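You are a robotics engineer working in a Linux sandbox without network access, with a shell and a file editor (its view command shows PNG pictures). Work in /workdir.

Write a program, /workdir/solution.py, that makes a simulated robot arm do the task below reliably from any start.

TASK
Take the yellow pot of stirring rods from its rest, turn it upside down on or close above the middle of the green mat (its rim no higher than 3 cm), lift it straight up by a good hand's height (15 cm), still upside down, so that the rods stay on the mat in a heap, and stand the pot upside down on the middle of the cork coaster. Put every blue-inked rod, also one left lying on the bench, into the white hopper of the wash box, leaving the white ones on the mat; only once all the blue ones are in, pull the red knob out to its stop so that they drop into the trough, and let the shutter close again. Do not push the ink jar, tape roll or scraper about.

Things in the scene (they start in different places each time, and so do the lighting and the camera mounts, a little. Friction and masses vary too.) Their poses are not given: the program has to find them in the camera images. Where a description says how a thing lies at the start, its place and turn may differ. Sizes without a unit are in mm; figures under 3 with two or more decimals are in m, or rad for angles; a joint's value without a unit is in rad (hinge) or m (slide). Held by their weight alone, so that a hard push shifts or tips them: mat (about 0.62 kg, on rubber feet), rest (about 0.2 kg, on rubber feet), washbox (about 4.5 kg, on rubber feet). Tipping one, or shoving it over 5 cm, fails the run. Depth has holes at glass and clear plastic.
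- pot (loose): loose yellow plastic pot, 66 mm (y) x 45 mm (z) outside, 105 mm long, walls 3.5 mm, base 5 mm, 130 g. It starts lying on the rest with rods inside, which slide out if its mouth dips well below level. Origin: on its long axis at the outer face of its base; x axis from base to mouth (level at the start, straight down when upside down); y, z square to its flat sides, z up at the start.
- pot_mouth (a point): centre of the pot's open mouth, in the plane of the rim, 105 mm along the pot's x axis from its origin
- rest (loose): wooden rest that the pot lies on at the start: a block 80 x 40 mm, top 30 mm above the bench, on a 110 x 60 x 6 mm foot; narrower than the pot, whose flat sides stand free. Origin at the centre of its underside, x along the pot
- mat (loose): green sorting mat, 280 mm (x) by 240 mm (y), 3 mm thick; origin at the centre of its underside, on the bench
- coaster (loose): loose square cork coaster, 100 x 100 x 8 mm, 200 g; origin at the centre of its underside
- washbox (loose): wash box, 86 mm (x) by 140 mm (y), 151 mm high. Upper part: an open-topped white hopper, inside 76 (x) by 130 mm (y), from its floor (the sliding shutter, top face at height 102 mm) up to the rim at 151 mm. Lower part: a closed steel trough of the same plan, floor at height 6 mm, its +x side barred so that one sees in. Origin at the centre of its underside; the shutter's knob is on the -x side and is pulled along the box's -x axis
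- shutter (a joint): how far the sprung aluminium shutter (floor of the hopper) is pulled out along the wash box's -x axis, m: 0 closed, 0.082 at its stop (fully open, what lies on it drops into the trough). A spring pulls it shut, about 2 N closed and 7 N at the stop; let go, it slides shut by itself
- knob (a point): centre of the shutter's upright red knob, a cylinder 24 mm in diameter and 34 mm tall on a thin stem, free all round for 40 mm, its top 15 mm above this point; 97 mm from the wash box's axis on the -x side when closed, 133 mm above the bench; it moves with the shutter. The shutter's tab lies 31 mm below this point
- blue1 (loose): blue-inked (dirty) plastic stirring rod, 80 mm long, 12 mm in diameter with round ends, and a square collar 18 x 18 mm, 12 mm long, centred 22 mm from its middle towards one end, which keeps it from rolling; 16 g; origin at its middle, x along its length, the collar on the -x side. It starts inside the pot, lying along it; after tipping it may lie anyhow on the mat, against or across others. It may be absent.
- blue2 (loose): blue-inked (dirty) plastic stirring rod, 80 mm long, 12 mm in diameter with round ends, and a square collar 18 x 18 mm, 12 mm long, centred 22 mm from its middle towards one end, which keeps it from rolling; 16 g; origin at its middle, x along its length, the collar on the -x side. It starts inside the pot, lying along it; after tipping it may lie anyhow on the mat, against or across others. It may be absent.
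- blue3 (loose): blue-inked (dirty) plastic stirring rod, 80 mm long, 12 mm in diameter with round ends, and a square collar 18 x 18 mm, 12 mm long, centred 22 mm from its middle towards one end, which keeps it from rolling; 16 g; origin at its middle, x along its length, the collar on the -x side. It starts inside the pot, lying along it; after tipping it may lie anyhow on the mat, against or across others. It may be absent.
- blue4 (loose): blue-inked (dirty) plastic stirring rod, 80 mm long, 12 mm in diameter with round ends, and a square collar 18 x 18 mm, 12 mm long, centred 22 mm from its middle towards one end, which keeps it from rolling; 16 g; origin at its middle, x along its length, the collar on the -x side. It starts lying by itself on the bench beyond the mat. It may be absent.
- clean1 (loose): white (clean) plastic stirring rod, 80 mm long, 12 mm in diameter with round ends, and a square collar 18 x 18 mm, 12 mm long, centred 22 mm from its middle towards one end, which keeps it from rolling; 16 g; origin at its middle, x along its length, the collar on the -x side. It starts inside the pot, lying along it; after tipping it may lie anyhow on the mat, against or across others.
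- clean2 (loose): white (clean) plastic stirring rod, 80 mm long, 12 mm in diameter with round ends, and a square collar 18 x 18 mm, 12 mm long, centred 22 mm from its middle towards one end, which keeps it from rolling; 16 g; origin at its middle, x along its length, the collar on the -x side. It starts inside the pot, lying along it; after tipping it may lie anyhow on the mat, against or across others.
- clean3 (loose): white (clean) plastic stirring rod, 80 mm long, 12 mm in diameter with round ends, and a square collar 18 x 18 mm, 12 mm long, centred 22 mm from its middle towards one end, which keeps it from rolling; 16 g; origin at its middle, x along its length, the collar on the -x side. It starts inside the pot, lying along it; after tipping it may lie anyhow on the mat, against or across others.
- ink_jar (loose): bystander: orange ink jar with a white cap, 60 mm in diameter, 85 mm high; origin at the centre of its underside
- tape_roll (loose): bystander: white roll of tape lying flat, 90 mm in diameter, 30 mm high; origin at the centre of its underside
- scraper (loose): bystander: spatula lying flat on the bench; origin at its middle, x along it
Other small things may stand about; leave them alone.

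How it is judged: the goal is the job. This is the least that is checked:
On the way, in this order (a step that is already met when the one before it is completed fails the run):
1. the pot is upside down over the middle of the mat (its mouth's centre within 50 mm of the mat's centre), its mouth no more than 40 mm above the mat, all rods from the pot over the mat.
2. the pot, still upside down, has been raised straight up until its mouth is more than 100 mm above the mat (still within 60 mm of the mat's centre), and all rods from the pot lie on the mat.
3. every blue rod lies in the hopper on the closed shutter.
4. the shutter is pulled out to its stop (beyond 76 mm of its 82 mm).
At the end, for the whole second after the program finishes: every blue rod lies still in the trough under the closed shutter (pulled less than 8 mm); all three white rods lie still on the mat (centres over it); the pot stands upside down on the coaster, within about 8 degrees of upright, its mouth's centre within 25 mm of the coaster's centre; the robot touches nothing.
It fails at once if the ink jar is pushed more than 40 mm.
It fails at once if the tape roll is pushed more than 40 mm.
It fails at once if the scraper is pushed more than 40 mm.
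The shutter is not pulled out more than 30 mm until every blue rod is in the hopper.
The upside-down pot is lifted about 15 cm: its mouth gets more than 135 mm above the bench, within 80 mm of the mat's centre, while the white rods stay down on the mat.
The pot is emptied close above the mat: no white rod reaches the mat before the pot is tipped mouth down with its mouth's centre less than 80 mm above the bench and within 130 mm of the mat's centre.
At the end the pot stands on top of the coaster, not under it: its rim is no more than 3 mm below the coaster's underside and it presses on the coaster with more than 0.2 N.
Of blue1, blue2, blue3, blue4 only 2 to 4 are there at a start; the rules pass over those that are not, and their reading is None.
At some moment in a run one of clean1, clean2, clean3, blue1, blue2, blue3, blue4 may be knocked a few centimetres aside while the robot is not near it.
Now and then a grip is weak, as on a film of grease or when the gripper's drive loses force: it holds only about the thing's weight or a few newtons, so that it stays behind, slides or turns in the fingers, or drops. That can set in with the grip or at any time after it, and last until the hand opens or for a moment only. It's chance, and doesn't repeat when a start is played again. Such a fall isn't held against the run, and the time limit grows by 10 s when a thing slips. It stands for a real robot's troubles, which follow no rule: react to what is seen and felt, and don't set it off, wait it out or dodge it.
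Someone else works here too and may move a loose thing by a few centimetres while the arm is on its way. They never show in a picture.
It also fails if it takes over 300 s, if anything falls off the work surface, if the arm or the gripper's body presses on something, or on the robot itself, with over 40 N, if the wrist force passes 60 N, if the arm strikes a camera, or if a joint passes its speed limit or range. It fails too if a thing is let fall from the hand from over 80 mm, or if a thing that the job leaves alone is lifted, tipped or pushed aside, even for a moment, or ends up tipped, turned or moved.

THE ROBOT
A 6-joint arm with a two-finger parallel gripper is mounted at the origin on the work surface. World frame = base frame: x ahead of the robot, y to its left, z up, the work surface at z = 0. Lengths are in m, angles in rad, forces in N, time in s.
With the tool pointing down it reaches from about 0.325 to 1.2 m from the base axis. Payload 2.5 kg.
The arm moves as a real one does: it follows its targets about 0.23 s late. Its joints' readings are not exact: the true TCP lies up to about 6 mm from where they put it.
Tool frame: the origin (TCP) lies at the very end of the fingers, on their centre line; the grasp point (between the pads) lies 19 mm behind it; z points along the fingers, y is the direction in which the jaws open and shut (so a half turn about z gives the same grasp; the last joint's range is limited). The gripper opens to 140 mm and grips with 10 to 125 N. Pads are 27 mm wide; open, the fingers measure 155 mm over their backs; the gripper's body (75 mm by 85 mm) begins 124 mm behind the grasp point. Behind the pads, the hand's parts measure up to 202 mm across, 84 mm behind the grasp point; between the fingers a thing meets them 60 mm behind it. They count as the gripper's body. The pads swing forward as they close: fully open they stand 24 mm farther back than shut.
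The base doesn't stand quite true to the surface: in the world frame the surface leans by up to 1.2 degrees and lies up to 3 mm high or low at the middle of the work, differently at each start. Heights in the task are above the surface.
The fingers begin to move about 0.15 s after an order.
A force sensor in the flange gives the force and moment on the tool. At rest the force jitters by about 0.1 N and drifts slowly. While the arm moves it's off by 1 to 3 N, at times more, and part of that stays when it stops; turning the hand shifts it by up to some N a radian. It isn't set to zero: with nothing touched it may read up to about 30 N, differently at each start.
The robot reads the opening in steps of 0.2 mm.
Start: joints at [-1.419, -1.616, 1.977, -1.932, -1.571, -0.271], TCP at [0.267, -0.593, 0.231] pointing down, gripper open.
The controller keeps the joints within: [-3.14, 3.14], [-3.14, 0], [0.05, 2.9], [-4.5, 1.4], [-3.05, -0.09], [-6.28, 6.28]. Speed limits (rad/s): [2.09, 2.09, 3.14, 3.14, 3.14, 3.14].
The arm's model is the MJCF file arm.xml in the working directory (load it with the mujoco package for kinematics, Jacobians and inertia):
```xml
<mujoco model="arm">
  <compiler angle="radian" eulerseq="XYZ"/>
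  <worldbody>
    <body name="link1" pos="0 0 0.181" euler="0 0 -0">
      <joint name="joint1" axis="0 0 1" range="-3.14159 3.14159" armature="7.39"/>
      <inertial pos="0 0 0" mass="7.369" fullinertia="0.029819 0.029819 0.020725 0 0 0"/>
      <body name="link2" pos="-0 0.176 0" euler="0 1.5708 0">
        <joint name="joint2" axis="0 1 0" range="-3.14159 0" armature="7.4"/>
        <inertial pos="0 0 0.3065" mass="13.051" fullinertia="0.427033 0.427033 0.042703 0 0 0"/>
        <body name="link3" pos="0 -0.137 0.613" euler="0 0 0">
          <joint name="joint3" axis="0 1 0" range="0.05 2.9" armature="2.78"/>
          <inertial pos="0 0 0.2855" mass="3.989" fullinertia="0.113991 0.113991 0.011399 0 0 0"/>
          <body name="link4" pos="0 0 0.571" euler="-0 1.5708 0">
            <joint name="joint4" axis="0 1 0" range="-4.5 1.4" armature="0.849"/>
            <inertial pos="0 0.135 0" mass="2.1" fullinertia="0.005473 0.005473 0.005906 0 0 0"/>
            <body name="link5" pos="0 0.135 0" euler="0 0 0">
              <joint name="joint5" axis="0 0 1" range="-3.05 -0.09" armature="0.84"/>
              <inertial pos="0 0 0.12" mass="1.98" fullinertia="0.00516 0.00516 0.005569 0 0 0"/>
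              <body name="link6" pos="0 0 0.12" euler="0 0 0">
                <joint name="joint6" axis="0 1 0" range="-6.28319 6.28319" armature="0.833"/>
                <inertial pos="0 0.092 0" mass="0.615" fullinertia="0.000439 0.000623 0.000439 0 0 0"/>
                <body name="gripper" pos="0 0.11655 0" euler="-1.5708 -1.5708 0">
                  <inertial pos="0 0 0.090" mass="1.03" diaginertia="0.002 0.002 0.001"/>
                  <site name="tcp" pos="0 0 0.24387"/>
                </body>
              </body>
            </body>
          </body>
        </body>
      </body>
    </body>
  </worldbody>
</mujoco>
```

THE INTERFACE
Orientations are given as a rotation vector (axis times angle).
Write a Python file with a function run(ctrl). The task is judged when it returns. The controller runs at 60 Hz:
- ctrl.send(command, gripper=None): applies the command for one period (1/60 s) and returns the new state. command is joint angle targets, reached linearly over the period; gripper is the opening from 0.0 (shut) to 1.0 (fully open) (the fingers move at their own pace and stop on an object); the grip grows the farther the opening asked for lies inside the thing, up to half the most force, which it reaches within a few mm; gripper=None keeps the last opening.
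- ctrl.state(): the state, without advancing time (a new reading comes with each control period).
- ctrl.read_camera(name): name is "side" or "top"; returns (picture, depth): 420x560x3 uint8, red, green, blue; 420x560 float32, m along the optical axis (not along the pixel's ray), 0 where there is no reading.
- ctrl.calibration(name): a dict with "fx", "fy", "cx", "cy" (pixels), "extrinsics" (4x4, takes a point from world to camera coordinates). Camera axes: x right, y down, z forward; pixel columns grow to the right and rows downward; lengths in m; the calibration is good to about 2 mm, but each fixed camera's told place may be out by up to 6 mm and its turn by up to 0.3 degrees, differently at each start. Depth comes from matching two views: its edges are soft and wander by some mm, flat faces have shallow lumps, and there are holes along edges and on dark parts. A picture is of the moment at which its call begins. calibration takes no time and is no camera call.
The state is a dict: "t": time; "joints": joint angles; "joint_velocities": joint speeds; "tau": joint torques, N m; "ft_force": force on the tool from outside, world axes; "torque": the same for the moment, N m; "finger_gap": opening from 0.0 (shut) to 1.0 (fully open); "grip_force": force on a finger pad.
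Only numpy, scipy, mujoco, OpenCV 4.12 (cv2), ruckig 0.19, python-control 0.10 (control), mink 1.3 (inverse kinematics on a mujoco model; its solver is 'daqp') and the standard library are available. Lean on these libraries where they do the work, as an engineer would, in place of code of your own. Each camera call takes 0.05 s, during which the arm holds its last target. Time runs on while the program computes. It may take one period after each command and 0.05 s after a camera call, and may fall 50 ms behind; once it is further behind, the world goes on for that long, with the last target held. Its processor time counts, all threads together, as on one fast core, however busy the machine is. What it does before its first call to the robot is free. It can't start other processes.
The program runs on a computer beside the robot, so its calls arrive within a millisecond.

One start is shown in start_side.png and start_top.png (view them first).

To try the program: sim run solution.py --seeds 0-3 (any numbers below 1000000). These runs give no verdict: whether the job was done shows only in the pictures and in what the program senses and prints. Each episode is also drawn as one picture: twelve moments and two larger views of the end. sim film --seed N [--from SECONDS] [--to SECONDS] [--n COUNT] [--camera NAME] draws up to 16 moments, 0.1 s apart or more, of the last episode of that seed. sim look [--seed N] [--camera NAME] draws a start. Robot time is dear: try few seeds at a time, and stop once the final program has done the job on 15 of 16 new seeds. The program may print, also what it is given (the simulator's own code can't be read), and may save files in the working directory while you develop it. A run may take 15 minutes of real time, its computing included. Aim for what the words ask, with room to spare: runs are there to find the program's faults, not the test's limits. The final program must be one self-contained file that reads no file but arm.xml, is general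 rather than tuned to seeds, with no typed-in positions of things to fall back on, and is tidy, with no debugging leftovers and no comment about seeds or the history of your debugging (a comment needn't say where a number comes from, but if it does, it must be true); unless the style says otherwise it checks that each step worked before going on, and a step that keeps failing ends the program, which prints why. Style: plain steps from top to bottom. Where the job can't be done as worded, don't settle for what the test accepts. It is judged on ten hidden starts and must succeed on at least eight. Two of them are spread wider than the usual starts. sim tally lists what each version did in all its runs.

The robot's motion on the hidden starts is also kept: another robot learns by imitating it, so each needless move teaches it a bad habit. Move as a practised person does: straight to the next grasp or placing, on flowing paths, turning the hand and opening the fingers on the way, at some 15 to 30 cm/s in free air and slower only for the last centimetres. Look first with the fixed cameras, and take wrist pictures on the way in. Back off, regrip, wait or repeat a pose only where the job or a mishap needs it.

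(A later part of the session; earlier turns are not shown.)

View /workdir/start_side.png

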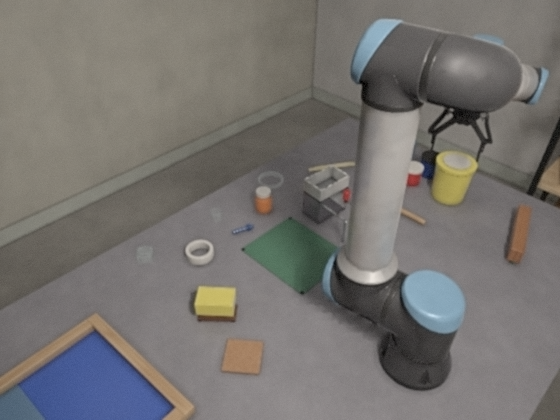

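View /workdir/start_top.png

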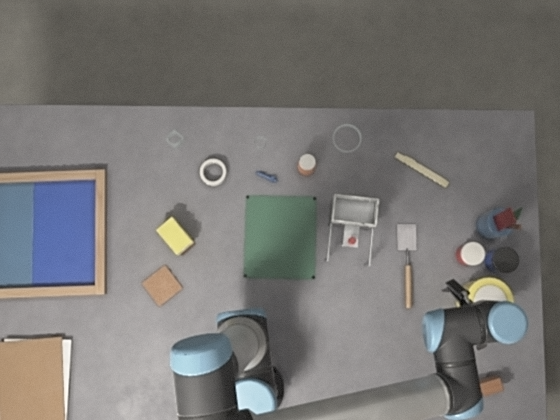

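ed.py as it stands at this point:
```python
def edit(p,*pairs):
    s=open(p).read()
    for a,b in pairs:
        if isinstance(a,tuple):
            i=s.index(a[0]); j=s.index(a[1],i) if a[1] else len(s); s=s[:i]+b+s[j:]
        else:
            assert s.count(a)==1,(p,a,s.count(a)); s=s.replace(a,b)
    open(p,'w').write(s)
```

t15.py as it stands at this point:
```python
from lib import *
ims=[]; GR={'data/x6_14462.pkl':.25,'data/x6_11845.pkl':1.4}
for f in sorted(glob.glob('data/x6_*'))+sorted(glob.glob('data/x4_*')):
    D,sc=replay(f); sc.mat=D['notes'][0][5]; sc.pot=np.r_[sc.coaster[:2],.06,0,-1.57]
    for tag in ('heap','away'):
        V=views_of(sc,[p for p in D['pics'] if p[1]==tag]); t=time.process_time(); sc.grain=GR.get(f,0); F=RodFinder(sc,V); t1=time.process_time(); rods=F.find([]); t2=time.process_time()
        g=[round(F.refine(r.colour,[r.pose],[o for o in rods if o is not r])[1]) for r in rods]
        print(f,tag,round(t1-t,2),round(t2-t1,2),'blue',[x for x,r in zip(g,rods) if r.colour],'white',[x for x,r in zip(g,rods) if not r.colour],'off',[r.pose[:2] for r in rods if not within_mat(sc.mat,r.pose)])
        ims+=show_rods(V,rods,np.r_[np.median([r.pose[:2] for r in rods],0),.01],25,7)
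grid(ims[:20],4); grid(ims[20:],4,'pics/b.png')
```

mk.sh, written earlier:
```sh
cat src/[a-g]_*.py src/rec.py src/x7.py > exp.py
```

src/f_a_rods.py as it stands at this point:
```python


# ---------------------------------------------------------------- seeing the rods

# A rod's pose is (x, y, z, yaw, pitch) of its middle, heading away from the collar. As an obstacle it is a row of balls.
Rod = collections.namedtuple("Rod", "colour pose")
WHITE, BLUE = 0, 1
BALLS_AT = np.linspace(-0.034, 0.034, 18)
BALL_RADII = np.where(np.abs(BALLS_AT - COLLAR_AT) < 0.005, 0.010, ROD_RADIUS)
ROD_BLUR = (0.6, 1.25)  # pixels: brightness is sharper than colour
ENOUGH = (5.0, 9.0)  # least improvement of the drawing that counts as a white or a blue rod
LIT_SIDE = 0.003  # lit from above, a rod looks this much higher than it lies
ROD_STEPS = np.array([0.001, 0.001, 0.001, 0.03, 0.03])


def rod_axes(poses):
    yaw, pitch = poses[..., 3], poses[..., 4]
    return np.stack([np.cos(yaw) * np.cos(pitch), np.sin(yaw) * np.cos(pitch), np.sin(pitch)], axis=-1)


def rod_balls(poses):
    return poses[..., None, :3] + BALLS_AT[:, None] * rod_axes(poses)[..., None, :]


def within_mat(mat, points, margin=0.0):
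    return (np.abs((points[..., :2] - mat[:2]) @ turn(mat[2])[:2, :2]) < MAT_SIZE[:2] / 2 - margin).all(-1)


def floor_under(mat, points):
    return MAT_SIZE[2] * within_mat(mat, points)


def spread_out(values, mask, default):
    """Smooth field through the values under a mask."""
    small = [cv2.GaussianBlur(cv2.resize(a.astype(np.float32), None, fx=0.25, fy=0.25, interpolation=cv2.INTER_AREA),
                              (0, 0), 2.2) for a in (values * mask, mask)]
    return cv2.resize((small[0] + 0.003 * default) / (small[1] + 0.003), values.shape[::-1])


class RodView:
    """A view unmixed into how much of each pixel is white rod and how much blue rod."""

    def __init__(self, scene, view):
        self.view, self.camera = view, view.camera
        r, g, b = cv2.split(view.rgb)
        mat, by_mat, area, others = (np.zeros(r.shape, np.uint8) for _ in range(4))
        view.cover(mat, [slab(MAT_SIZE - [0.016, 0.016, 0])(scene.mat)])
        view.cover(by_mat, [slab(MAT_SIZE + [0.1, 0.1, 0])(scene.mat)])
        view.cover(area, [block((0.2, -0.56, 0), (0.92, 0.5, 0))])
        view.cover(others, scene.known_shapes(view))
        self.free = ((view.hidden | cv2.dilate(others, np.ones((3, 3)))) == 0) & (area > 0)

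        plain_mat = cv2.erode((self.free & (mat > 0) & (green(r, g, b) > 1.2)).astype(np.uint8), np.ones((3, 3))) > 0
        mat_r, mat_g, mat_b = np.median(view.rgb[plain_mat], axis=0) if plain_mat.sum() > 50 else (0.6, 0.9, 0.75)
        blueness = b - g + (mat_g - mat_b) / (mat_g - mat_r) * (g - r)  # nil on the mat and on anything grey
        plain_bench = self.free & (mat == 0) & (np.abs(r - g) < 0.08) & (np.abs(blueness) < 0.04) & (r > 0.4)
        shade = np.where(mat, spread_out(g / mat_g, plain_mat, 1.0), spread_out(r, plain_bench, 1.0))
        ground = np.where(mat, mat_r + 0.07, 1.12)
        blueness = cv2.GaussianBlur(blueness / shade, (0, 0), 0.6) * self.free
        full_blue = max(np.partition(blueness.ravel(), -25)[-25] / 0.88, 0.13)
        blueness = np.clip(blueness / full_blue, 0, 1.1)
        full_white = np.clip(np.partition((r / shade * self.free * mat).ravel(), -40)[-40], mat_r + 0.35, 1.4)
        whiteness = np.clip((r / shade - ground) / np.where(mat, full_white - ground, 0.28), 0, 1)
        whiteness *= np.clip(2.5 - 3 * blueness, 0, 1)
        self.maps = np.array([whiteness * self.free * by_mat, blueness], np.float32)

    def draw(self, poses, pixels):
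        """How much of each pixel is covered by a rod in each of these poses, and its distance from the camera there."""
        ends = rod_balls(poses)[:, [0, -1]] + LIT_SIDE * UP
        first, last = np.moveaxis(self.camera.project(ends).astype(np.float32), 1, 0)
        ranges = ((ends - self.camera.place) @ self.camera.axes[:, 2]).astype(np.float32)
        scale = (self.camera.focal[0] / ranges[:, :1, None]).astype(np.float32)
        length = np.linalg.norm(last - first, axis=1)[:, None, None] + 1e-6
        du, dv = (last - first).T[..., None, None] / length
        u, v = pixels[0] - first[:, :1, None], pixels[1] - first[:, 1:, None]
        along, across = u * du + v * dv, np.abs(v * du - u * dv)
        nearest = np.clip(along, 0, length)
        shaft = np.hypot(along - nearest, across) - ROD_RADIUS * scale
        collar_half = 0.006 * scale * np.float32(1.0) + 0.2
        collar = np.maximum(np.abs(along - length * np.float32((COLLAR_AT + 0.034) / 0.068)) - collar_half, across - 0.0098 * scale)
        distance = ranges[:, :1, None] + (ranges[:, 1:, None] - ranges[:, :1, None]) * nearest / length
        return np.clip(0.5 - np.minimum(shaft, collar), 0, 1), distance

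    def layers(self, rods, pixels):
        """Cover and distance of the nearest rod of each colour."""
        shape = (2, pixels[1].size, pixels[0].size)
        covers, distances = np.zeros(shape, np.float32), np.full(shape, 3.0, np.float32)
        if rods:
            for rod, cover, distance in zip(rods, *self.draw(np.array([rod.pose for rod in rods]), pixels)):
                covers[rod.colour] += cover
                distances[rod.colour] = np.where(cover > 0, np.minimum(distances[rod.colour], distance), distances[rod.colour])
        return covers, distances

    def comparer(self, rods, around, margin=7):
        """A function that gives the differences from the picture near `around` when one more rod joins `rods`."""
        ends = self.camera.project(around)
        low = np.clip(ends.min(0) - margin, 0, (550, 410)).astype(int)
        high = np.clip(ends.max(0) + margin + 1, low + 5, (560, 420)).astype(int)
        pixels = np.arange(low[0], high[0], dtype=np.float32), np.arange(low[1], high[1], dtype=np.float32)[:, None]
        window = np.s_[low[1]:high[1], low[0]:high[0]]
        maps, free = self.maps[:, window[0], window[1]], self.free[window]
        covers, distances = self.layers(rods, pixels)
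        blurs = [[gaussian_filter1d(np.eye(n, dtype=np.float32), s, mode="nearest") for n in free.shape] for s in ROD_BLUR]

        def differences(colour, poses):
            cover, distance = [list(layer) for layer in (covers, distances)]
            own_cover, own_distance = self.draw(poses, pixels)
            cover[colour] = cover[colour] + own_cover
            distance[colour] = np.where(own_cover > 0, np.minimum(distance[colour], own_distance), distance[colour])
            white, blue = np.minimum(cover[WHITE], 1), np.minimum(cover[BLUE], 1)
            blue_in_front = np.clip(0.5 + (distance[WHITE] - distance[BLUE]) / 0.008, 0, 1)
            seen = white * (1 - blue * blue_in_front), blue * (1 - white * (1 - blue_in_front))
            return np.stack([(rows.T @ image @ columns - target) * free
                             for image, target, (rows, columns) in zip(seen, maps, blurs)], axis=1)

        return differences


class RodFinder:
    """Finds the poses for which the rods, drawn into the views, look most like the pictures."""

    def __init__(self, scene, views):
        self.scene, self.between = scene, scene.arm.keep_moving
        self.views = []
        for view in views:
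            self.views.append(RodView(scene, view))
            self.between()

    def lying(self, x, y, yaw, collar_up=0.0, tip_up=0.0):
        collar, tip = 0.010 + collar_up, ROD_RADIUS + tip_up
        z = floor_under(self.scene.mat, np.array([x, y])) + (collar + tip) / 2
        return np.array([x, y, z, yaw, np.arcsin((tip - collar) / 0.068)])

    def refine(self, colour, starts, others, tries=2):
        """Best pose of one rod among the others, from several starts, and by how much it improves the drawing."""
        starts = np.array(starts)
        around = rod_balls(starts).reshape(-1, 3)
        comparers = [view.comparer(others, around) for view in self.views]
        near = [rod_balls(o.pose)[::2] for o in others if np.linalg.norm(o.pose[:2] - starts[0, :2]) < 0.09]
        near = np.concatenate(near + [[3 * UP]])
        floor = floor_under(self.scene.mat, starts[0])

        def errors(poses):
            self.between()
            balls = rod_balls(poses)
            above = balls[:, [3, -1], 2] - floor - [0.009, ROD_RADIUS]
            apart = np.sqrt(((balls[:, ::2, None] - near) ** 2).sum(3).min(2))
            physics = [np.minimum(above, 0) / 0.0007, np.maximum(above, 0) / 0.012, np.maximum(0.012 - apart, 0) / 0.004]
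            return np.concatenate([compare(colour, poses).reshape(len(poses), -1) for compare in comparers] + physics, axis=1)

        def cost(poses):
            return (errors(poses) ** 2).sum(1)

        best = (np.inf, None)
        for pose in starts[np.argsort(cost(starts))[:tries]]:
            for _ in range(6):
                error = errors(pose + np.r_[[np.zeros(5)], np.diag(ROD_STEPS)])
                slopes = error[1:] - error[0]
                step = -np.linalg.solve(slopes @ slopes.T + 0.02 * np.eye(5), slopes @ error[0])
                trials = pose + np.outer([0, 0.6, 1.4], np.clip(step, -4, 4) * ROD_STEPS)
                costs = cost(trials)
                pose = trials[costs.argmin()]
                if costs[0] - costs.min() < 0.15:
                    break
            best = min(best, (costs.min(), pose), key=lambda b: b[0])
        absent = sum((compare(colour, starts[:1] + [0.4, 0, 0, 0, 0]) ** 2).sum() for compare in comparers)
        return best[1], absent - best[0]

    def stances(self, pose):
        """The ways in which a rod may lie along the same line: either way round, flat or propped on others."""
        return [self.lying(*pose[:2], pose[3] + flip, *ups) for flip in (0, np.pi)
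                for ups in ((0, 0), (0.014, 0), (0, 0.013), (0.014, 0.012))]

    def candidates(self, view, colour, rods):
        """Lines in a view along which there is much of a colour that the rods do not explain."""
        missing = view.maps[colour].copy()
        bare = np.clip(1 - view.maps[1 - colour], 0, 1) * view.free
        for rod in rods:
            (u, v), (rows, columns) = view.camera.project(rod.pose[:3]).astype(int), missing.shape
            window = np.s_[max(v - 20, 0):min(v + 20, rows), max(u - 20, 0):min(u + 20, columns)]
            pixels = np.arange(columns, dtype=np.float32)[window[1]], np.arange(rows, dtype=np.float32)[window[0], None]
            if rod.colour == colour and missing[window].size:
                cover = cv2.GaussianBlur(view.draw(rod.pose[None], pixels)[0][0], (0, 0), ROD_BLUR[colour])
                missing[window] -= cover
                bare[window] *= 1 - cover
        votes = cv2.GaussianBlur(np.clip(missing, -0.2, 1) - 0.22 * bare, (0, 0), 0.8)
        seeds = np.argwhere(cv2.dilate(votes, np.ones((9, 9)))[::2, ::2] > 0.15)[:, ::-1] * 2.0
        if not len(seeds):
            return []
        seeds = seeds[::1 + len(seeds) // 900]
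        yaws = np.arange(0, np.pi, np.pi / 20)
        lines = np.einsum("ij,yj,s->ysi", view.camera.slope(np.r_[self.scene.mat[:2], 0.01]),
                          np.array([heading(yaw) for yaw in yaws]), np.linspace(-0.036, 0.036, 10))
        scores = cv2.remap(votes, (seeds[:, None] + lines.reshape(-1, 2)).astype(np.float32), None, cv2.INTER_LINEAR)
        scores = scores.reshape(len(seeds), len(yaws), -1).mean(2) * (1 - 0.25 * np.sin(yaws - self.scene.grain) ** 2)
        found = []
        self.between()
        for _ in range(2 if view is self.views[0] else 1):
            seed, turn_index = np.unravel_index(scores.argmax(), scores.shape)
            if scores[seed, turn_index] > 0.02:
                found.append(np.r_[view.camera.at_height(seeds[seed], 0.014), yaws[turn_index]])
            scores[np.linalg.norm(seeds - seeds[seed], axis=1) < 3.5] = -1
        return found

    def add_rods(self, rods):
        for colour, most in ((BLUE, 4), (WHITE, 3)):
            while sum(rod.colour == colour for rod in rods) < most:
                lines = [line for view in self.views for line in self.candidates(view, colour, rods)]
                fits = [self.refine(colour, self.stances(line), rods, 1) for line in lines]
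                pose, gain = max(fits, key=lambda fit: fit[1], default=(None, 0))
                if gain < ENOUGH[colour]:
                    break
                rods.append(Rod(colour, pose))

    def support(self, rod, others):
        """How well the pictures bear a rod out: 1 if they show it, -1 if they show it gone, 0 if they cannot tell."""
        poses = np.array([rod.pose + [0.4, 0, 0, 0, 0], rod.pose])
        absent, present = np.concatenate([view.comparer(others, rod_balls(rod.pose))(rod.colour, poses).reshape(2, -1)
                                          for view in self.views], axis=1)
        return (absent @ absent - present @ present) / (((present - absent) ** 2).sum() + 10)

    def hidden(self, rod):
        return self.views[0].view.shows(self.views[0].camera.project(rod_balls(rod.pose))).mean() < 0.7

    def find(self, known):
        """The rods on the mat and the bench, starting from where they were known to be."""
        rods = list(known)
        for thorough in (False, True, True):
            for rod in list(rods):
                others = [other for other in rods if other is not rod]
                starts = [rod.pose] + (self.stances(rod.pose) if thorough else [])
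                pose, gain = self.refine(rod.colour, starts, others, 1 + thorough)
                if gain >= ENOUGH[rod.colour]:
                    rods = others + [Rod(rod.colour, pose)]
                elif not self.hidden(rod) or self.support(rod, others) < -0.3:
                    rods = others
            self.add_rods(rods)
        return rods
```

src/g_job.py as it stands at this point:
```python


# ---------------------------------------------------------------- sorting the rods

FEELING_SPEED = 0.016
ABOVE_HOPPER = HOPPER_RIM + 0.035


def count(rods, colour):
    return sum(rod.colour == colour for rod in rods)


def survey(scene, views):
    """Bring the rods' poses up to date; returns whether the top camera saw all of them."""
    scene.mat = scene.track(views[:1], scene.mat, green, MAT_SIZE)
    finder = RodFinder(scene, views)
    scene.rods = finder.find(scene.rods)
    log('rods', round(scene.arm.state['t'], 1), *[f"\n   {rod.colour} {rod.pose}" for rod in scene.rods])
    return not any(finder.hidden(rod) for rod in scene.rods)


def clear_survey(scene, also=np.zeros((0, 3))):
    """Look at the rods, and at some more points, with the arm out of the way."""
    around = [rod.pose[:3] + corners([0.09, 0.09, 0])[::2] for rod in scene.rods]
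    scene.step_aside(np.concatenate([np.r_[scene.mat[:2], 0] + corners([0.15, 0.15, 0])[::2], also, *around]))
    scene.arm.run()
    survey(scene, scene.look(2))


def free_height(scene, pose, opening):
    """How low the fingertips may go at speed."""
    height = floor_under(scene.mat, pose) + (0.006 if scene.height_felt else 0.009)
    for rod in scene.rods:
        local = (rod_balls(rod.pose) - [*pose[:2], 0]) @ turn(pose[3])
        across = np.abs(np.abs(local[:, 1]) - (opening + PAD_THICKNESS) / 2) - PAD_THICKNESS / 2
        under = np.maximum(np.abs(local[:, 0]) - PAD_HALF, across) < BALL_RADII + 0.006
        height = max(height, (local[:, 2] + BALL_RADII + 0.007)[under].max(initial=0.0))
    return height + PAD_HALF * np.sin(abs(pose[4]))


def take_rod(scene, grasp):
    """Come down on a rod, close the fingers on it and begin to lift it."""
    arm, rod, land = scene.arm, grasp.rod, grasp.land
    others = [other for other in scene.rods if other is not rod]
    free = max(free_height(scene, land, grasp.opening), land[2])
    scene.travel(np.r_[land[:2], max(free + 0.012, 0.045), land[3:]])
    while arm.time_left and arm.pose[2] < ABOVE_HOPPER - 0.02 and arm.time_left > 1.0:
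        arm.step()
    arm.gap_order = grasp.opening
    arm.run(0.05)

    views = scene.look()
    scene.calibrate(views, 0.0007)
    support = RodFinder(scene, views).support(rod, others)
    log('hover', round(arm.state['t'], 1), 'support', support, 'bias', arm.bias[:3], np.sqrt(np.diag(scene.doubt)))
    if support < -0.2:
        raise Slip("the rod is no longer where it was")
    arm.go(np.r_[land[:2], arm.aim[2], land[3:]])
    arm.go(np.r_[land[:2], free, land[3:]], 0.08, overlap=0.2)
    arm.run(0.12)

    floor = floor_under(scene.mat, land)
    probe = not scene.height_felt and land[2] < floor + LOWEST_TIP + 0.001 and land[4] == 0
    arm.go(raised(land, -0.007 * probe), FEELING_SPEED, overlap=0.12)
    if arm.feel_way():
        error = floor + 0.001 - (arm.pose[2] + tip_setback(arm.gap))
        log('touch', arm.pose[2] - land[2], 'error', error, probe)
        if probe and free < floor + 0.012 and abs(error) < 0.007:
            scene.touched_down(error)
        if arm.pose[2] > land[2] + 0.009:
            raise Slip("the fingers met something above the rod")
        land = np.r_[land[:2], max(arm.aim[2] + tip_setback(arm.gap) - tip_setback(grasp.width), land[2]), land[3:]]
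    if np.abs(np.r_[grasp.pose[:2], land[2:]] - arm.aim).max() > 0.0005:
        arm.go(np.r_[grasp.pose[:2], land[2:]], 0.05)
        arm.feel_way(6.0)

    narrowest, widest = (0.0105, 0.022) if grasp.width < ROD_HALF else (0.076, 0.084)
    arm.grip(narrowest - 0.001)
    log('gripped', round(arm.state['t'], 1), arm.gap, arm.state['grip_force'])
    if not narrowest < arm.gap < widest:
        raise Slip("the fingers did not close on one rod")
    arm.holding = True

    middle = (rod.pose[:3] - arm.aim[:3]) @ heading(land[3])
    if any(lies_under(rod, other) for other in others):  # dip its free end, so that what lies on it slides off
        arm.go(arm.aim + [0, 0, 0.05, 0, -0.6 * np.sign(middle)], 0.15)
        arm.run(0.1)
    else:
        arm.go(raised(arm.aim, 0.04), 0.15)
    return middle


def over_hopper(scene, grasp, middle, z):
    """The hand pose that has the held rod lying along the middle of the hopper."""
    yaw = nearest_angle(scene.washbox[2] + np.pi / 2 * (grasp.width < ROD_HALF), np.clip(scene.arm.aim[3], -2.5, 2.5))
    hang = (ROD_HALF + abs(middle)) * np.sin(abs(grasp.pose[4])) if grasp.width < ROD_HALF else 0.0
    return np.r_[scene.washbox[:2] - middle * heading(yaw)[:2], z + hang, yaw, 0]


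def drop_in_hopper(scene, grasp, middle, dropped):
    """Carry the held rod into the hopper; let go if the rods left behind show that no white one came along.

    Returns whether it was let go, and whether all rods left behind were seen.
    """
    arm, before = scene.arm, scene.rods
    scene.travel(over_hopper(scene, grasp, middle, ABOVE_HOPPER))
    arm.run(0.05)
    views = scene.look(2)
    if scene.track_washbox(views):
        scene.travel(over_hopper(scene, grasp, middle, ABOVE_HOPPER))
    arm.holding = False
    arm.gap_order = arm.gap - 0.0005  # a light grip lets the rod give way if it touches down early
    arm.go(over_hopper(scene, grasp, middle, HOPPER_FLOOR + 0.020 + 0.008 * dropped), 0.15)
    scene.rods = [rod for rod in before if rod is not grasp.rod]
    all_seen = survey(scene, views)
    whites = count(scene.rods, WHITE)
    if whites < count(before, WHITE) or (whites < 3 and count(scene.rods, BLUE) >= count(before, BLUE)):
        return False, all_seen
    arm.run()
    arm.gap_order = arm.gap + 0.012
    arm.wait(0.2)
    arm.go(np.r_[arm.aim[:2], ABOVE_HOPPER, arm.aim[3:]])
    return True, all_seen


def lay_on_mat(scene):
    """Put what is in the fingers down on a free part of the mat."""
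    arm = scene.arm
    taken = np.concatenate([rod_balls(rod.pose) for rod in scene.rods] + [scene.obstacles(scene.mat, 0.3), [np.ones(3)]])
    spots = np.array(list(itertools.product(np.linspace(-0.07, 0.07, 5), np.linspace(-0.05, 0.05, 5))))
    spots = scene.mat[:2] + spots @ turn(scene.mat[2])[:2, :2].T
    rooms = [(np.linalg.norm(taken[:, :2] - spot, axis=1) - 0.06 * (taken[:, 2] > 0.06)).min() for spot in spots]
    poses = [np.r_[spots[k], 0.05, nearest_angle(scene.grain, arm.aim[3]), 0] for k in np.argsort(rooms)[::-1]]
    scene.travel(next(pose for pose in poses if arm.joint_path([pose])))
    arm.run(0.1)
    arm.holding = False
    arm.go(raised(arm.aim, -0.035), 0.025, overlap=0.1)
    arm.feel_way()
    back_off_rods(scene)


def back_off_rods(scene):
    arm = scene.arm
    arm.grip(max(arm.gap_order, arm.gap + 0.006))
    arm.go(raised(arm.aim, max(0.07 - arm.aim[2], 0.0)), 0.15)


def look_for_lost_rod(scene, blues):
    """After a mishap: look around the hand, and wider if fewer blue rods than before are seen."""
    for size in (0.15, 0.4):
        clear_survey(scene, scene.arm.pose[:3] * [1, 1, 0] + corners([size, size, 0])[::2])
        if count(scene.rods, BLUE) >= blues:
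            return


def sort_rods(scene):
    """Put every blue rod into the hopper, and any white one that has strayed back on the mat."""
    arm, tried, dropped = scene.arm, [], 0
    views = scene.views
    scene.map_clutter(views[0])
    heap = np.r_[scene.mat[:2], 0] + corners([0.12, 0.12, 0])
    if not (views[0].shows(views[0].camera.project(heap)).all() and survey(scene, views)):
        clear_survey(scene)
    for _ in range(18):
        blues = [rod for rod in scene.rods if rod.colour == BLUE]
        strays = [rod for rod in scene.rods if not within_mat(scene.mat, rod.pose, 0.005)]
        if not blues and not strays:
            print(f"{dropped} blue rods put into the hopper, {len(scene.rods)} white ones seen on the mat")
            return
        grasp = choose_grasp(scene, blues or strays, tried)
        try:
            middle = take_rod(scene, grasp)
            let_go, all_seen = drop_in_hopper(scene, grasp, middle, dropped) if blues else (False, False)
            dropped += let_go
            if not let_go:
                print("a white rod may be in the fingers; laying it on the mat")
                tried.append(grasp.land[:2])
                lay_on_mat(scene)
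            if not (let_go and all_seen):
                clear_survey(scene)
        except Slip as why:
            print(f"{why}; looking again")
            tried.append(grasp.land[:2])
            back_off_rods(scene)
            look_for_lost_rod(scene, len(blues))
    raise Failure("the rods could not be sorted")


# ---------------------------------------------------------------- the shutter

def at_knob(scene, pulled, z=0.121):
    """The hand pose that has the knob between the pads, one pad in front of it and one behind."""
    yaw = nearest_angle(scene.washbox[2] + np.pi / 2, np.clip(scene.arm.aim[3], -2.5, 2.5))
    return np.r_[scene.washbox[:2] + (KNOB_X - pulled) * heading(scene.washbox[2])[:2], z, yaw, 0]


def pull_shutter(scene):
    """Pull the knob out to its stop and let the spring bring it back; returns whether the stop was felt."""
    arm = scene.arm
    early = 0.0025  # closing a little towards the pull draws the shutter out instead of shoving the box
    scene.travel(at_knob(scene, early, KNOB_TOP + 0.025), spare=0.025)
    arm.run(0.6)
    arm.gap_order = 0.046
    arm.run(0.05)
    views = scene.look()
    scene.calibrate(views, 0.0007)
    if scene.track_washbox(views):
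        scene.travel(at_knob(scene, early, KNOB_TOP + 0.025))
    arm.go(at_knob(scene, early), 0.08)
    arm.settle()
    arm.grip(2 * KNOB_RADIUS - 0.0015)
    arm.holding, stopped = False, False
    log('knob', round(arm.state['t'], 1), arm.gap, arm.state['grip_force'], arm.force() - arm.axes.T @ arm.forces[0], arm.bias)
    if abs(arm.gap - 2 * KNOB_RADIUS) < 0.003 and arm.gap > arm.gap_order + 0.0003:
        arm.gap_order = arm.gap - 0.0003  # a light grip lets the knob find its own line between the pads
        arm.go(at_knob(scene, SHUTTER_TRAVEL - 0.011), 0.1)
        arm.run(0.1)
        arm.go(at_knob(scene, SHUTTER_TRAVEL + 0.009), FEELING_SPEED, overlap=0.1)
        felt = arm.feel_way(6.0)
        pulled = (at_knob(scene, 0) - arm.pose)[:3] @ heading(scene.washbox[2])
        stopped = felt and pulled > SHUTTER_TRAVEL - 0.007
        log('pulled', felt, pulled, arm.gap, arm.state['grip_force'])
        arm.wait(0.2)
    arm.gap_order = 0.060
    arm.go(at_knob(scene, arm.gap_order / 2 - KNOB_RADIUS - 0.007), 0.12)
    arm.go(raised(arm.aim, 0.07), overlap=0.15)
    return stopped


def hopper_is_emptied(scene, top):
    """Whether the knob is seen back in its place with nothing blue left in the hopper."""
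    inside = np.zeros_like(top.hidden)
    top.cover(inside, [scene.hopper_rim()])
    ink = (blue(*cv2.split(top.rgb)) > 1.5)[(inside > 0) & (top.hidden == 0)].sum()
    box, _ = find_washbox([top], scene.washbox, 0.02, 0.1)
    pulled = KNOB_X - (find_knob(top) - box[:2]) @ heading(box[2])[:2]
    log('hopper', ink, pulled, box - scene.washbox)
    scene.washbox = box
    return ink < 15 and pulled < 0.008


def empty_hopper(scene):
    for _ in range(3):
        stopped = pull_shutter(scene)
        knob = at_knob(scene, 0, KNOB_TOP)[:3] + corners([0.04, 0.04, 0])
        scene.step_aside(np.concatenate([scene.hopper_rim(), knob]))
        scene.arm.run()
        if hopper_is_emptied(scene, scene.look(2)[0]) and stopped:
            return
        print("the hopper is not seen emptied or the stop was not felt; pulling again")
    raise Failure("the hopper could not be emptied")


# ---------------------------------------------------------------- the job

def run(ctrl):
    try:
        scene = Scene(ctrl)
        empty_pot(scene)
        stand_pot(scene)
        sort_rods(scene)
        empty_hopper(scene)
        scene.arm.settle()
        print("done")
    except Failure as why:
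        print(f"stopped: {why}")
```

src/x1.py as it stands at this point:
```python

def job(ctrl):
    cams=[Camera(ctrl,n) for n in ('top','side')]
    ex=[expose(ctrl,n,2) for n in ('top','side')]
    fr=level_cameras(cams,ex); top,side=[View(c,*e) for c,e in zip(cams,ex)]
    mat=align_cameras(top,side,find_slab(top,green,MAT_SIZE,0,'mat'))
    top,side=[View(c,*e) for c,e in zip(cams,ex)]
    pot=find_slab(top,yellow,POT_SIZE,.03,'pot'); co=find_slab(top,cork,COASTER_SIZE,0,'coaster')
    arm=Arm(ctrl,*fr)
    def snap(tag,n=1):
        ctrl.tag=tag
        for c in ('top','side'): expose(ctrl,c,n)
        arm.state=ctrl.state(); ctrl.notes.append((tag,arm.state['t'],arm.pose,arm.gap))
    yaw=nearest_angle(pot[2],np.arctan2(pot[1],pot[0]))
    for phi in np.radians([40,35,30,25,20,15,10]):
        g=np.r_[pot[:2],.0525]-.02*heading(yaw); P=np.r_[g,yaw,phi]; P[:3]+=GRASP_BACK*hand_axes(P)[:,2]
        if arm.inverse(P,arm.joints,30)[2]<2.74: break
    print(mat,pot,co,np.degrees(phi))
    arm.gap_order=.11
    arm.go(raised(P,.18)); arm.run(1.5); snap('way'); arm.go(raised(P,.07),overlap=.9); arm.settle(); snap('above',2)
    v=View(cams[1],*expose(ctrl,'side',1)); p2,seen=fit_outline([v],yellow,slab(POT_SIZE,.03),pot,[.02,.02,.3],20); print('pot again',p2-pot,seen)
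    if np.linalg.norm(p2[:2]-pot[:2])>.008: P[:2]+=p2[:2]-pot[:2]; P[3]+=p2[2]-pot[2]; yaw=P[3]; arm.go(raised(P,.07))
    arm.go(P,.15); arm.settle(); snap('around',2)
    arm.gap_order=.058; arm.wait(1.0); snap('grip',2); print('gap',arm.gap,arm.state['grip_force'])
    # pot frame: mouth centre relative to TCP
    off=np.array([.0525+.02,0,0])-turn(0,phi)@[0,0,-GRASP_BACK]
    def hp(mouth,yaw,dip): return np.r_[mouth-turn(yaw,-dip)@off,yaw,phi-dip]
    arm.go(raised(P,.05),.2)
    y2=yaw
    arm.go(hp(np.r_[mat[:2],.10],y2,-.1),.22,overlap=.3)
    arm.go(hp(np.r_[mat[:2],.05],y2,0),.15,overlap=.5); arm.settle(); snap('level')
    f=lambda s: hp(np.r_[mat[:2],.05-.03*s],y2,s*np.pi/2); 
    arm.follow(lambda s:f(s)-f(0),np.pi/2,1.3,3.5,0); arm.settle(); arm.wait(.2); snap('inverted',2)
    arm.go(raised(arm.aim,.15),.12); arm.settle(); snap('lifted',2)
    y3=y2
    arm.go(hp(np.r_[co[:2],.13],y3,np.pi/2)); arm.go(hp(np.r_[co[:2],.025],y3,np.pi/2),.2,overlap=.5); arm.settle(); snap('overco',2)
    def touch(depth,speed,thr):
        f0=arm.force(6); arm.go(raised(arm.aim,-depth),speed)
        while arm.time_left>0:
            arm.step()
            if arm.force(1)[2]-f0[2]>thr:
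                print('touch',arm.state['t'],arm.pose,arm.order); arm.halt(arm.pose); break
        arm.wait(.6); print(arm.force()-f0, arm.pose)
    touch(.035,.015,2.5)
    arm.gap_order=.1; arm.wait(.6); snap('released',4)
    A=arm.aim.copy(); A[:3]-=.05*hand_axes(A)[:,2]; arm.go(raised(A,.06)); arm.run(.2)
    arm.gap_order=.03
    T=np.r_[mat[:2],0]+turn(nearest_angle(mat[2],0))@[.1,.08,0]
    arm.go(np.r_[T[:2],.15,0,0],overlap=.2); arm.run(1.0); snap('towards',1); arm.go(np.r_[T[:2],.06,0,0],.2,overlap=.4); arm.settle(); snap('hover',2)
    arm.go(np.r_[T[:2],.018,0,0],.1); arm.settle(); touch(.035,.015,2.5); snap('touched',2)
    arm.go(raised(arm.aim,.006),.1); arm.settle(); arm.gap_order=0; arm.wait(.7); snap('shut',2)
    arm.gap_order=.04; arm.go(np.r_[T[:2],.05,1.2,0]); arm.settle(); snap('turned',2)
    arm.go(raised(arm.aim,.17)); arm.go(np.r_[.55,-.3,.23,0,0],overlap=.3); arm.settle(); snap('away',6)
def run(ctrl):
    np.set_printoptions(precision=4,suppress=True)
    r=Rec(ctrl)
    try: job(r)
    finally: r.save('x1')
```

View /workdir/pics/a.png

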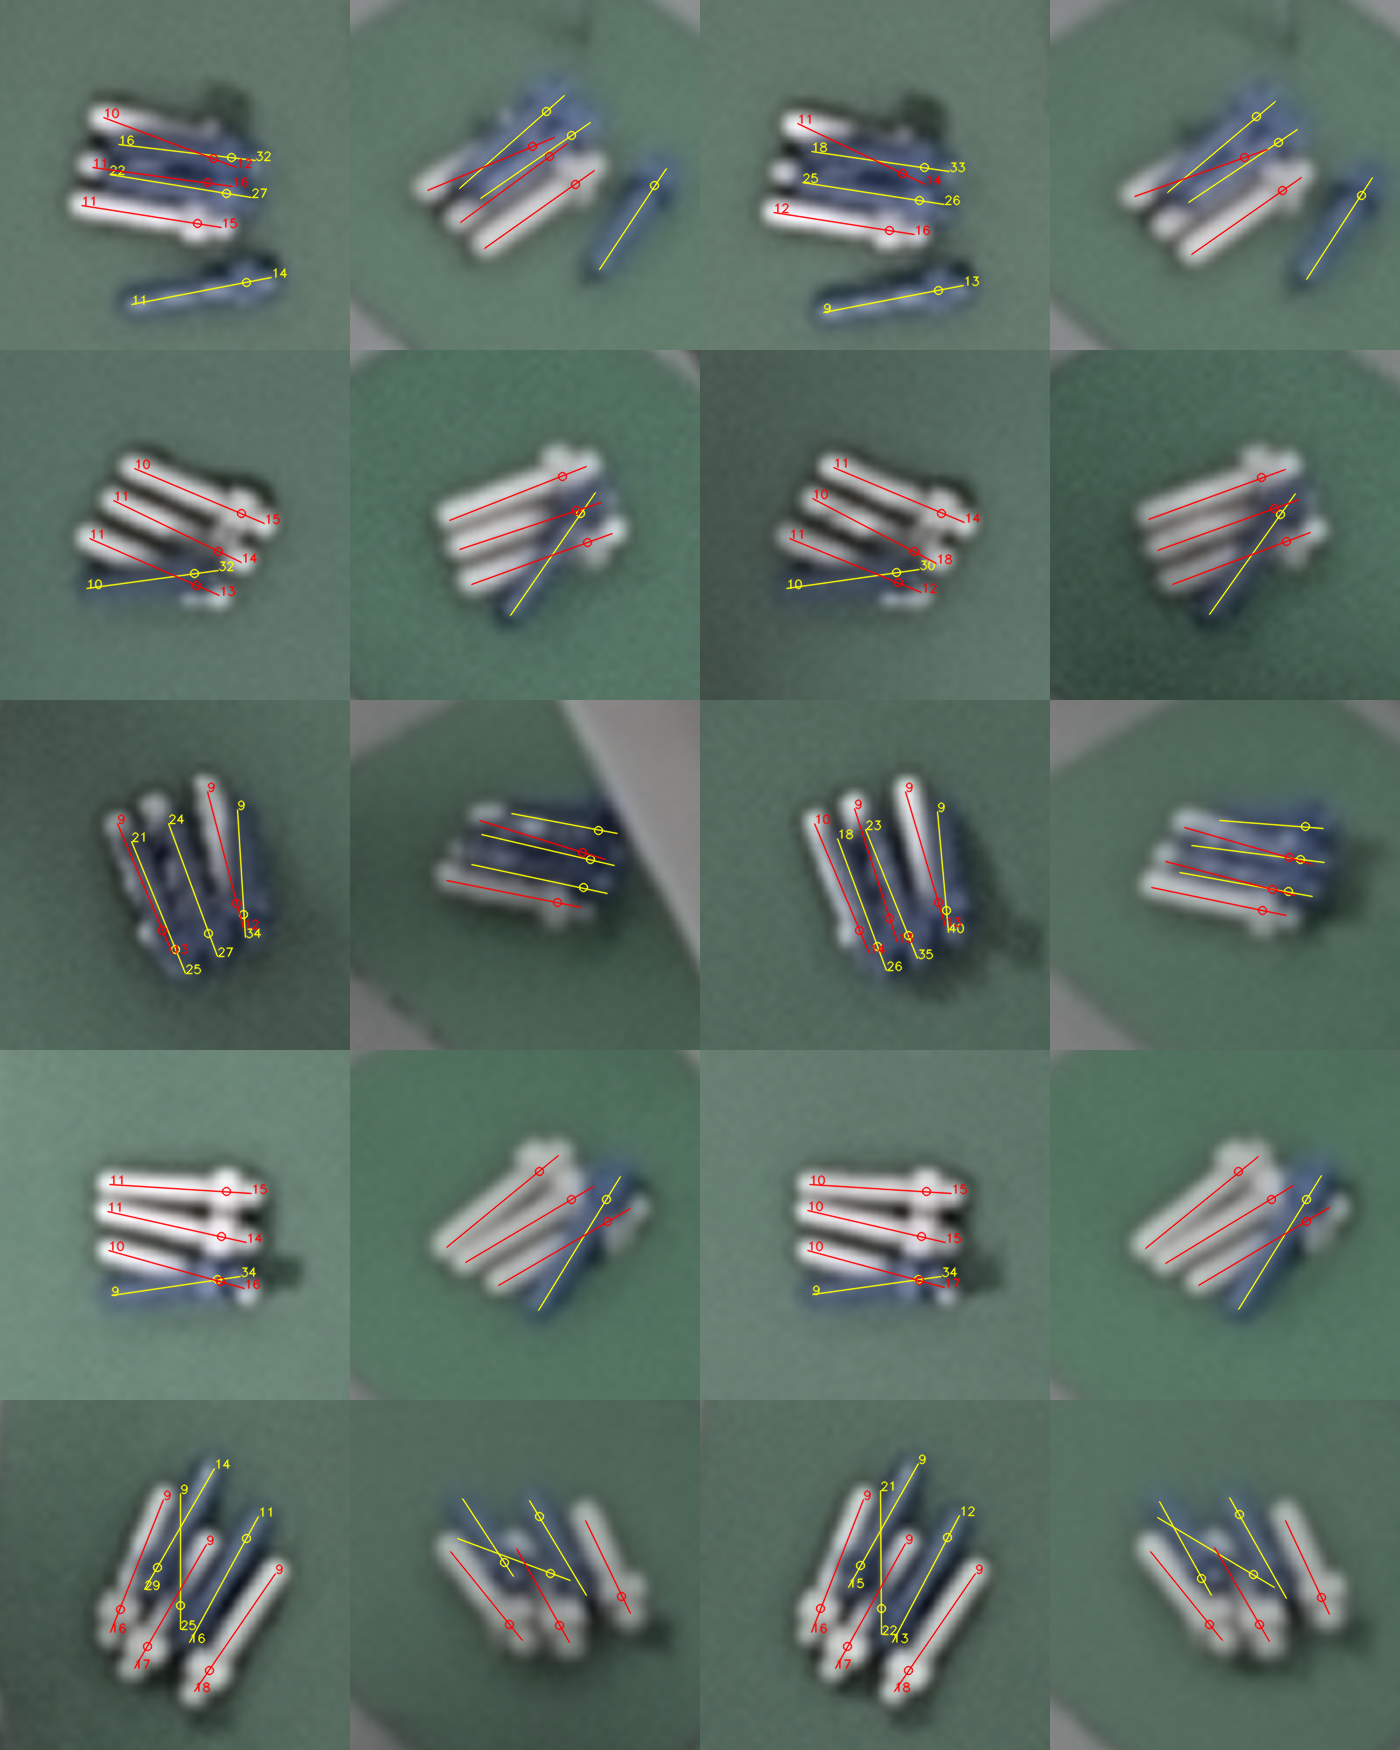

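```bash
cd /workdir; python - <<'E'
from ed import edit
edit('src/f_a_rods.py',
(('    def find(self, known)',None),'''    def misfit(self, rods, around):
        nowhere = np.array([[*(around[0] + [0.4, 0, 0]), 0, 0]])
        return sum((view.comparer(rods, around)(WHITE, nowhere) ** 2).sum() for view in self.views)

    def adjust(self, rods, thorough):
        """Refine each rod in turn, and leave out those that the pictures do not bear out."""
        for rod in list(rods):
            others = [other for other in rods if other is not rod]
            starts = [rod.pose] + (self.stances(rod.pose) if thorough else [])
            pose, gain = self.refine(rod.colour, starts, others, 1 + thorough)
            if gain >= ENOUGH[rod.colour]:
                rods = others + [Rod(rod.colour, pose)]
            elif not self.hidden(rod) or self.support(rod, others) < -0.3:
                rods = others
        return rods

    def thin_out(self, rods):
        """Leave out a blue rod if its neighbours, shifted a little, explain the pictures as well."""
        blues = [rod for rod in rods if rod.colour == BLUE]
        for rod in blues:
            near = [o for o in rods if o is not rod and np.linalg.norm(o.pose[:2] - rod.pose[:2]) < 0.035]
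            others = [other for other in rods if other is not rod]
            if any(o.colour == BLUE for o in near) and self.refine(BLUE, [rod.pose], others)[1] < 70:
                around = rod.pose[:3] + corners([0.13, 0.13, 0])
                fewer = self.adjust(others, thorough=True)
                if self.misfit(fewer, around) < self.misfit(rods, around) + 2 * ENOUGH[BLUE]:
                    return fewer
        return rods

    def find(self, known):
        """The rods on the mat and the bench, starting from where they were known to be."""
        rods = known
        for thorough in (False, True):
            rods = self.adjust(rods, thorough)
            self.add_rods(rods)
        return self.thin_out(self.adjust(rods, thorough=True))
'''),
("        rods = known\n","        rods = list(known)\n"))
E
python t15.py; sh mk.sh; python -m pyflakes exp.py
```

```text
data/x6_11845.pkl heap 0.02 0.18 blue [158, 87, 50, 195] white [151, 31, 9] off [array([ 0.6134, -0.0788])]
data/x6_11845.pkl away 0.02 0.17 blue [149, 85, 43, 115] white [154, 30] off [array([ 0.6131, -0.079 ])]
data/x6_12693.pkl heap 0.02 0.14 blue [242, 97] white [154, 64, 62] off [array([ 0.6273, -0.015 ])]
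data/x6_12693.pkl away 0.02 0.13 blue [231, 110] white [119, 43, 33] off [array([ 0.6274, -0.0145])]
data/x6_14462.pkl heap 0.02 0.15 blue [102, 79, 91, 122] white [62, 42] off [array([ 0.6847, -0.0297])]
data/x6_14462.pkl away 0.02 0.17 blue [141, 105, 139, 42] white [87, 49, 10] off [array([ 0.6853, -0.0311])]
data/x6_16112.pkl heap 0.02 0.14 blue [236, 60] white [158, 143, 59] off [array([ 0.6725, -0.1374])]
data/x6_16112.pkl away 0.02 0.13 blue [233, 93] white [153, 138, 53] off [array([ 0.6725, -0.1369])]
data/x6_29729.pkl heap 0.02 0.21 blue [122, 121, 124] white [128, 111, 72] off [array([0.2314, 0.09  ])]
data/x6_29729.pkl away 0.02 0.2 blue [61, 124, 126] white [129, 108, 70] off [array([0.2314, 0.0902])]
data/x6_7326.pkl heap 0.02 0.15 blue [158, 161] white [156, 67, 62] off []
data/x6_7326.pkl away 0.02 0.14 blue [154, 169] white [157, 53, 58] off []
data/x4_14462.pkl heap 0.02 0.18 blue [104, 143, 88, 74] white [130, 105, 12] off [array([ 0.6136, -0.135 ]), array([ 0.6846, -0.0305])]
data/x4_14462.pkl away 0.02 0.17 blue [106, 137, 69, 67] white [120, 132, 71] off [array([ 0.6855, -0.031 ]), array([ 0.6125, -0.1309])]
data/x4_20054.pkl heap 0.03 0.17 blue [94, 112, 47, 95] white [121, 123, 108] off [array([0.6199, 0.1263])]
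data/x4_20054.pkl away 0.03 0.18 blue [98, 108, 100, 101] white [141, 130, 125] off [array([0.6195, 0.1269])]
data/x4_23350.pkl heap 0.03 0.2 blue [132, 130] white [103, 46, 20] off []
data/x4_23350.pkl away 0.02 0.21 blue [125, 113] white [114, 85, 45] off []
data/x4_7326.pkl heap 0.03 0.19 blue [241, 148] white [162, 22, 13] off []
data/x4_7326.pkl away 0.03 0.16 blue [147, 222] white [169, 34, 18] off []
exp.py:1754:5: local variable 'arm' is assigned to but never used
```

```bash
cd /workdir; python - <<'E'
from ed import edit
edit('src/g_job.py',
('''    while arm.time_left and arm.pose[2] < ABOVE_HOPPER - 0.02 and arm.time_left > 1.0:
        arm.step()
''','''    arm.run(1.0)
'''),("arm, tried, dropped = scene.arm, [], 0","tried, dropped = [], 0"))
E
sh mk.sh; python -m pyflakes exp.py; time sim run exp.py --seeds 7
```

```text
seed 7: stopped at 64.17 s: the force at the wrist passed 60 N (64.17 s, 0.15 s of it while the program computed)
  peaks (forces smoothed over 0.04 s; joint_speed as a share of its limit): {'wrist_N': 60.41, 'joint_speed': 0.61}; upsets: ['clean3 knocked at 33.3 s']
  printed:
    pot 35.0 [-0.0024 -0.0013  0.0002 -0.0037  0.0001] (0.9484729772004452, 1533.494927828203, 17.330959785770844) bias [-0.0045  0.0023 -0.0042  0.      0.    ] [0.0017 0.0012 0.0022]
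    hold 6.45 Fit(pose=array([-0.0031, -0.0003,  0.0051, -0.0502]), match=0.9456229721341951, agreement=1391.675817559626, gain=28.060708808221456) 36.86876356601715
    tip 0.026037365984045366 -51.21763778277494 [0.4744 0.0472 3.0622]
    hold 8.5333 Fit(pose=array([-0.0034,  0.0015,  0.0041,  0.1359]), match=0.9438852554710684, agreement=799.2375994185907, gain=18.910026475220818) 36.87500059604645
    tipping at 8.55 [0.4744 0.0472 3.0622]
    hold 11.0833 Fit(pose=array([-0.0059,  0.0035,  0.0028,  0.0126]), match=0.9467548160800591, agreement=1196.9232058337977, gain=111.06829902025402) 36.95519685745239
    lowered True 0.0256882735788476
    stand 0.02581120979521361 8.774851297228977
    hold 15.1333 Fit(pose=array([-0.0074,  0.0007,  0.0025, -0.0442]), match=0.940434742792431, agreement=1164.3031418790454, gain=93.59511532498311) 36.94838047027588
    stood True -0.0031792654038854465
    stands Fit(pose=array([ 0.408 ,  0.2982,  0.0611,  0.149 , -1.5808]), match=0.9364742024968806, agreement=1069.445159720755, gain=46.970332866692054) [0.0016 0.0016] 1
    rods 18.6 
       1 [ 0.4804  0.0424  0.0248  5.2341 -0.3673] 
       1 [ 0.4581 -0.0011  0.0115  5.2044 -0.0733] 
       1 [ 0.4974  0.0581  0.0219  5.4202 -0.0944] 
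       0 [ 0.473   0.0229  0.014   5.3551 -0.1489] 
       0 [ 0.5082  0.0531  0.0111  5.4487 -0.0683] 
       0 [ 0.4912  0.0389  0.0156  5.4899 -0.1905]
    grasp 18.6 merit 0.00409242513821719 (Rod(colour=1, pose=array([ 0.4581, -0.0011,  0.0115,  5.2044, -0.0733])), array([ 0.4714, -0.0303,  0.0048, -1.0788,  0.    ]), array([ 0.4714, -0.0303,  0.0048, -1.0788,  0.    ]), 0.026000000000000002, 0.012)
    hover 20.6 support 0.8551292 bias [-0.0014  0.0027 -0.006 ] [0.0015 0.0014 0.0022]
    touch -0.0015848155131982563 error 1.0256083122237546e-05 True
    gripped 23.5 0.010151999999999998 18.918887972831726
    the fingers did not close on one rod; looking again
    rods 26.1 
       1 [ 0.4804  0.0424  0.0248  5.2341 -0.3673] 
       1 [ 0.4581 -0.0011  0.0115  5.2044 -0.0733] 
       1 [ 0.4974  0.0579  0.022   5.4179 -0.0936] 
       0 [ 0.4733  0.0224  0.0138  5.3623 -0.1468] 
       0 [ 0.5082  0.0531  0.0111  5.4487 -0.0683] 
       0 [ 0.4912  0.0389  0.0156  5.4899 -0.1905]
    grasp 26.1 merit 0.0035199999999999984 (Rod(colour=1, pose=array([ 0.4581, -0.0011,  0.0115,  5.2044, -0.0733])), array([ 0.4653, -0.0199,  0.0048, -1.0788,  0.    ]), array([ 0.4653, -0.0199,  0.0048, -1.0788,  0.    ]), 0.025, 0.012)
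    hover 28.1 support 0.87275153 bias [-0.0004  0.0029 -0.006 ] [0.0015 0.0015 0.0022]
    touch -0.0014063334682805914 error -0.00011608243248110821 True
    gripped 30.9 0.01034 20.489121079444885
    the fingers did not close on one rod; looking again
    rods 33.0 
       1 [ 0.4807  0.0419  0.0248  5.2391 -0.3616] 
       1 [ 0.4568 -0.0016  0.0125  5.2316 -0.1018] 
       1 [ 0.498   0.0572  0.0222  5.4272 -0.0922] 
       0 [ 0.4738  0.0219  0.0159  5.3901 -0.1988] 
       0 [ 0.5087  0.0531  0.0115  5.4297 -0.0803] 
       0 [ 0.4912  0.0389  0.0156  5.4899 -0.1905]
    grasp 33.0 merit 0.003814642444525075 (Rod(colour=1, pose=array([ 0.4568, -0.0016,  0.0125,  5.2316, -0.1018])), array([ 0.4586, -0.0098,  0.0048, -1.0515,  0.    ]), array([ 0.4586, -0.0098,  0.0048, -1.0515,  0.    ]), 0.025, 0.012)
    hover 34.3 support 0.82318276 bias [-0.0001  0.0029 -0.0058] [0.0015 0.0016 0.0023]
    touch -0.0013108158263784838 error -0.0002116000743832159 True
    gripped 37.4 0.01034 20.729839503765106
    the fingers did not close on one rod; looking again
    rods 39.5 
       1 [ 0.4829  0.042   0.022   5.2712 -0.3808] 
       1 [ 0.4561 -0.0035  0.0121  5.2467 -0.0672] 
       1 [ 0.4937  0.0578  0.0226  5.2221 -0.1358] 
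       0 [ 0.4738  0.0219  0.0159  5.3901 -0.1988] 
       0 [ 0.5034  0.0507  0.0112  5.322  -0.0686]
    grasp 39.5 merit 0.002159999999999998 (Rod(colour=1, pose=array([ 0.4561, -0.0035,  0.0121,  5.2467, -0.0672])), array([ 0.4716, -0.0315,  0.0048, -1.0365,  0.    ]), array([ 0.4716, -0.0315,  0.0048, -1.0365,  0.    ]), 0.028000000000000004, 0.012)
    hover 41.1 support 0.8699914 bias [ 0.0003  0.003  -0.0057] [0.0015 0.0017 0.0023]
    touch -0.0013792161404051735 error -0.00031693831856207007 True
    gripped 43.9 0.010151999999999998 18.958280929437024
    the fingers did not close on one rod; looking again
    rods 46.7 
       1 [ 0.4829  0.042   0.022   5.2712 -0.3808] 
       1 [ 0.4559 -0.0034  0.0118  5.2475 -0.0836] 
       1 [ 0.4939  0.0576  0.0225  5.2279 -0.1311] 
       0 [ 0.4743  0.0214  0.0133  5.3571 -0.119 ] 
       0 [ 0.5034  0.0507  0.0112  5.322  -0.0686]
    grasp 46.7 merit 0.0011263774231615566 (Rod(colour=1, pose=array([ 0.4559, -0.0034,  0.0118,  5.2475, -0.0836])), array([ 0.4562, -0.0078,  0.0048, -1.0357,  0.    ]), array([ 0.4562, -0.0078,  0.0048, -1.0357,  0.    ]), 0.026000000000000002, 0.012)
    hover 48.5 support 0.7808231 bias [ 0.0003  0.0028 -0.0054] [0.0016 0.0018 0.0024]
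    touch -0.0008988503802358581 error -0.0006757090498401607 True
    gripped 51.5 0.01034 21.036188006401062
    the fingers did not close on one rod; looking again
    rods 53.6 
       1 [ 0.4829  0.042   0.022   5.2712 -0.3808] 
       1 [ 0.4548 -0.0043  0.0123  5.2809 -0.0949] 
       1 [ 0.494   0.057   0.0225  5.2197 -0.1331] 
       0 [ 0.4743  0.0214  0.018   5.3571 -0.2679] 
       0 [ 0.5036  0.05    0.0113  5.3289 -0.0719]
    grasp 53.6 merit 0.001799999999999986 (Rod(colour=1, pose=array([ 0.4548, -0.0043,  0.0123,  5.2809, -0.0949])), array([ 0.4805, -0.0453,  0.0082, -1.0023,  0.25  ]), array([ 0.4805, -0.0453,  0.0082, -1.0023,  0.25  ]), 0.029, 0.012)
    hover 55.6 support 0.8568748 bias [ 0.0005  0.0026 -0.005 ] [0.0016 0.0018 0.0024]
    gripped 57.1 0.009963999999999999 11.094018090516329
    the fingers did not close on one rod; looking again
    rods 59.8 
       1 [ 0.4829  0.042   0.022   5.2712 -0.3808] 
       1 [ 0.4545 -0.004   0.0113  5.2808 -0.0683] 
       1 [ 0.4941  0.057   0.0225  5.2274 -0.1263] 
       0 [ 0.4749  0.021   0.0125  5.3612 -0.1069] 
       0 [ 0.5036  0.05    0.0113  5.3289 -0.0719]
    grasp 59.9 merit 0.0012862838024312458 (Rod(colour=1, pose=array([ 0.4545, -0.004 ,  0.0113,  5.2808, -0.0683])), array([ 0.4472,  0.0009,  0.0046, -1.0024,  0.    ]), array([ 0.4472,  0.0009,  0.0046, -1.0024,  0.    ]), 0.031000000000000003, 0.02)
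    hover 61.7 support 0.88523364 bias [ 0.0006  0.0025 -0.0049] [0.0016 0.0019 0.0025]
seed 7 drawn, picture: /workdir/pics/film_35_7.png
1 run

real	1m46.364s
user	0m0.021s
sys	0m0.009s
```

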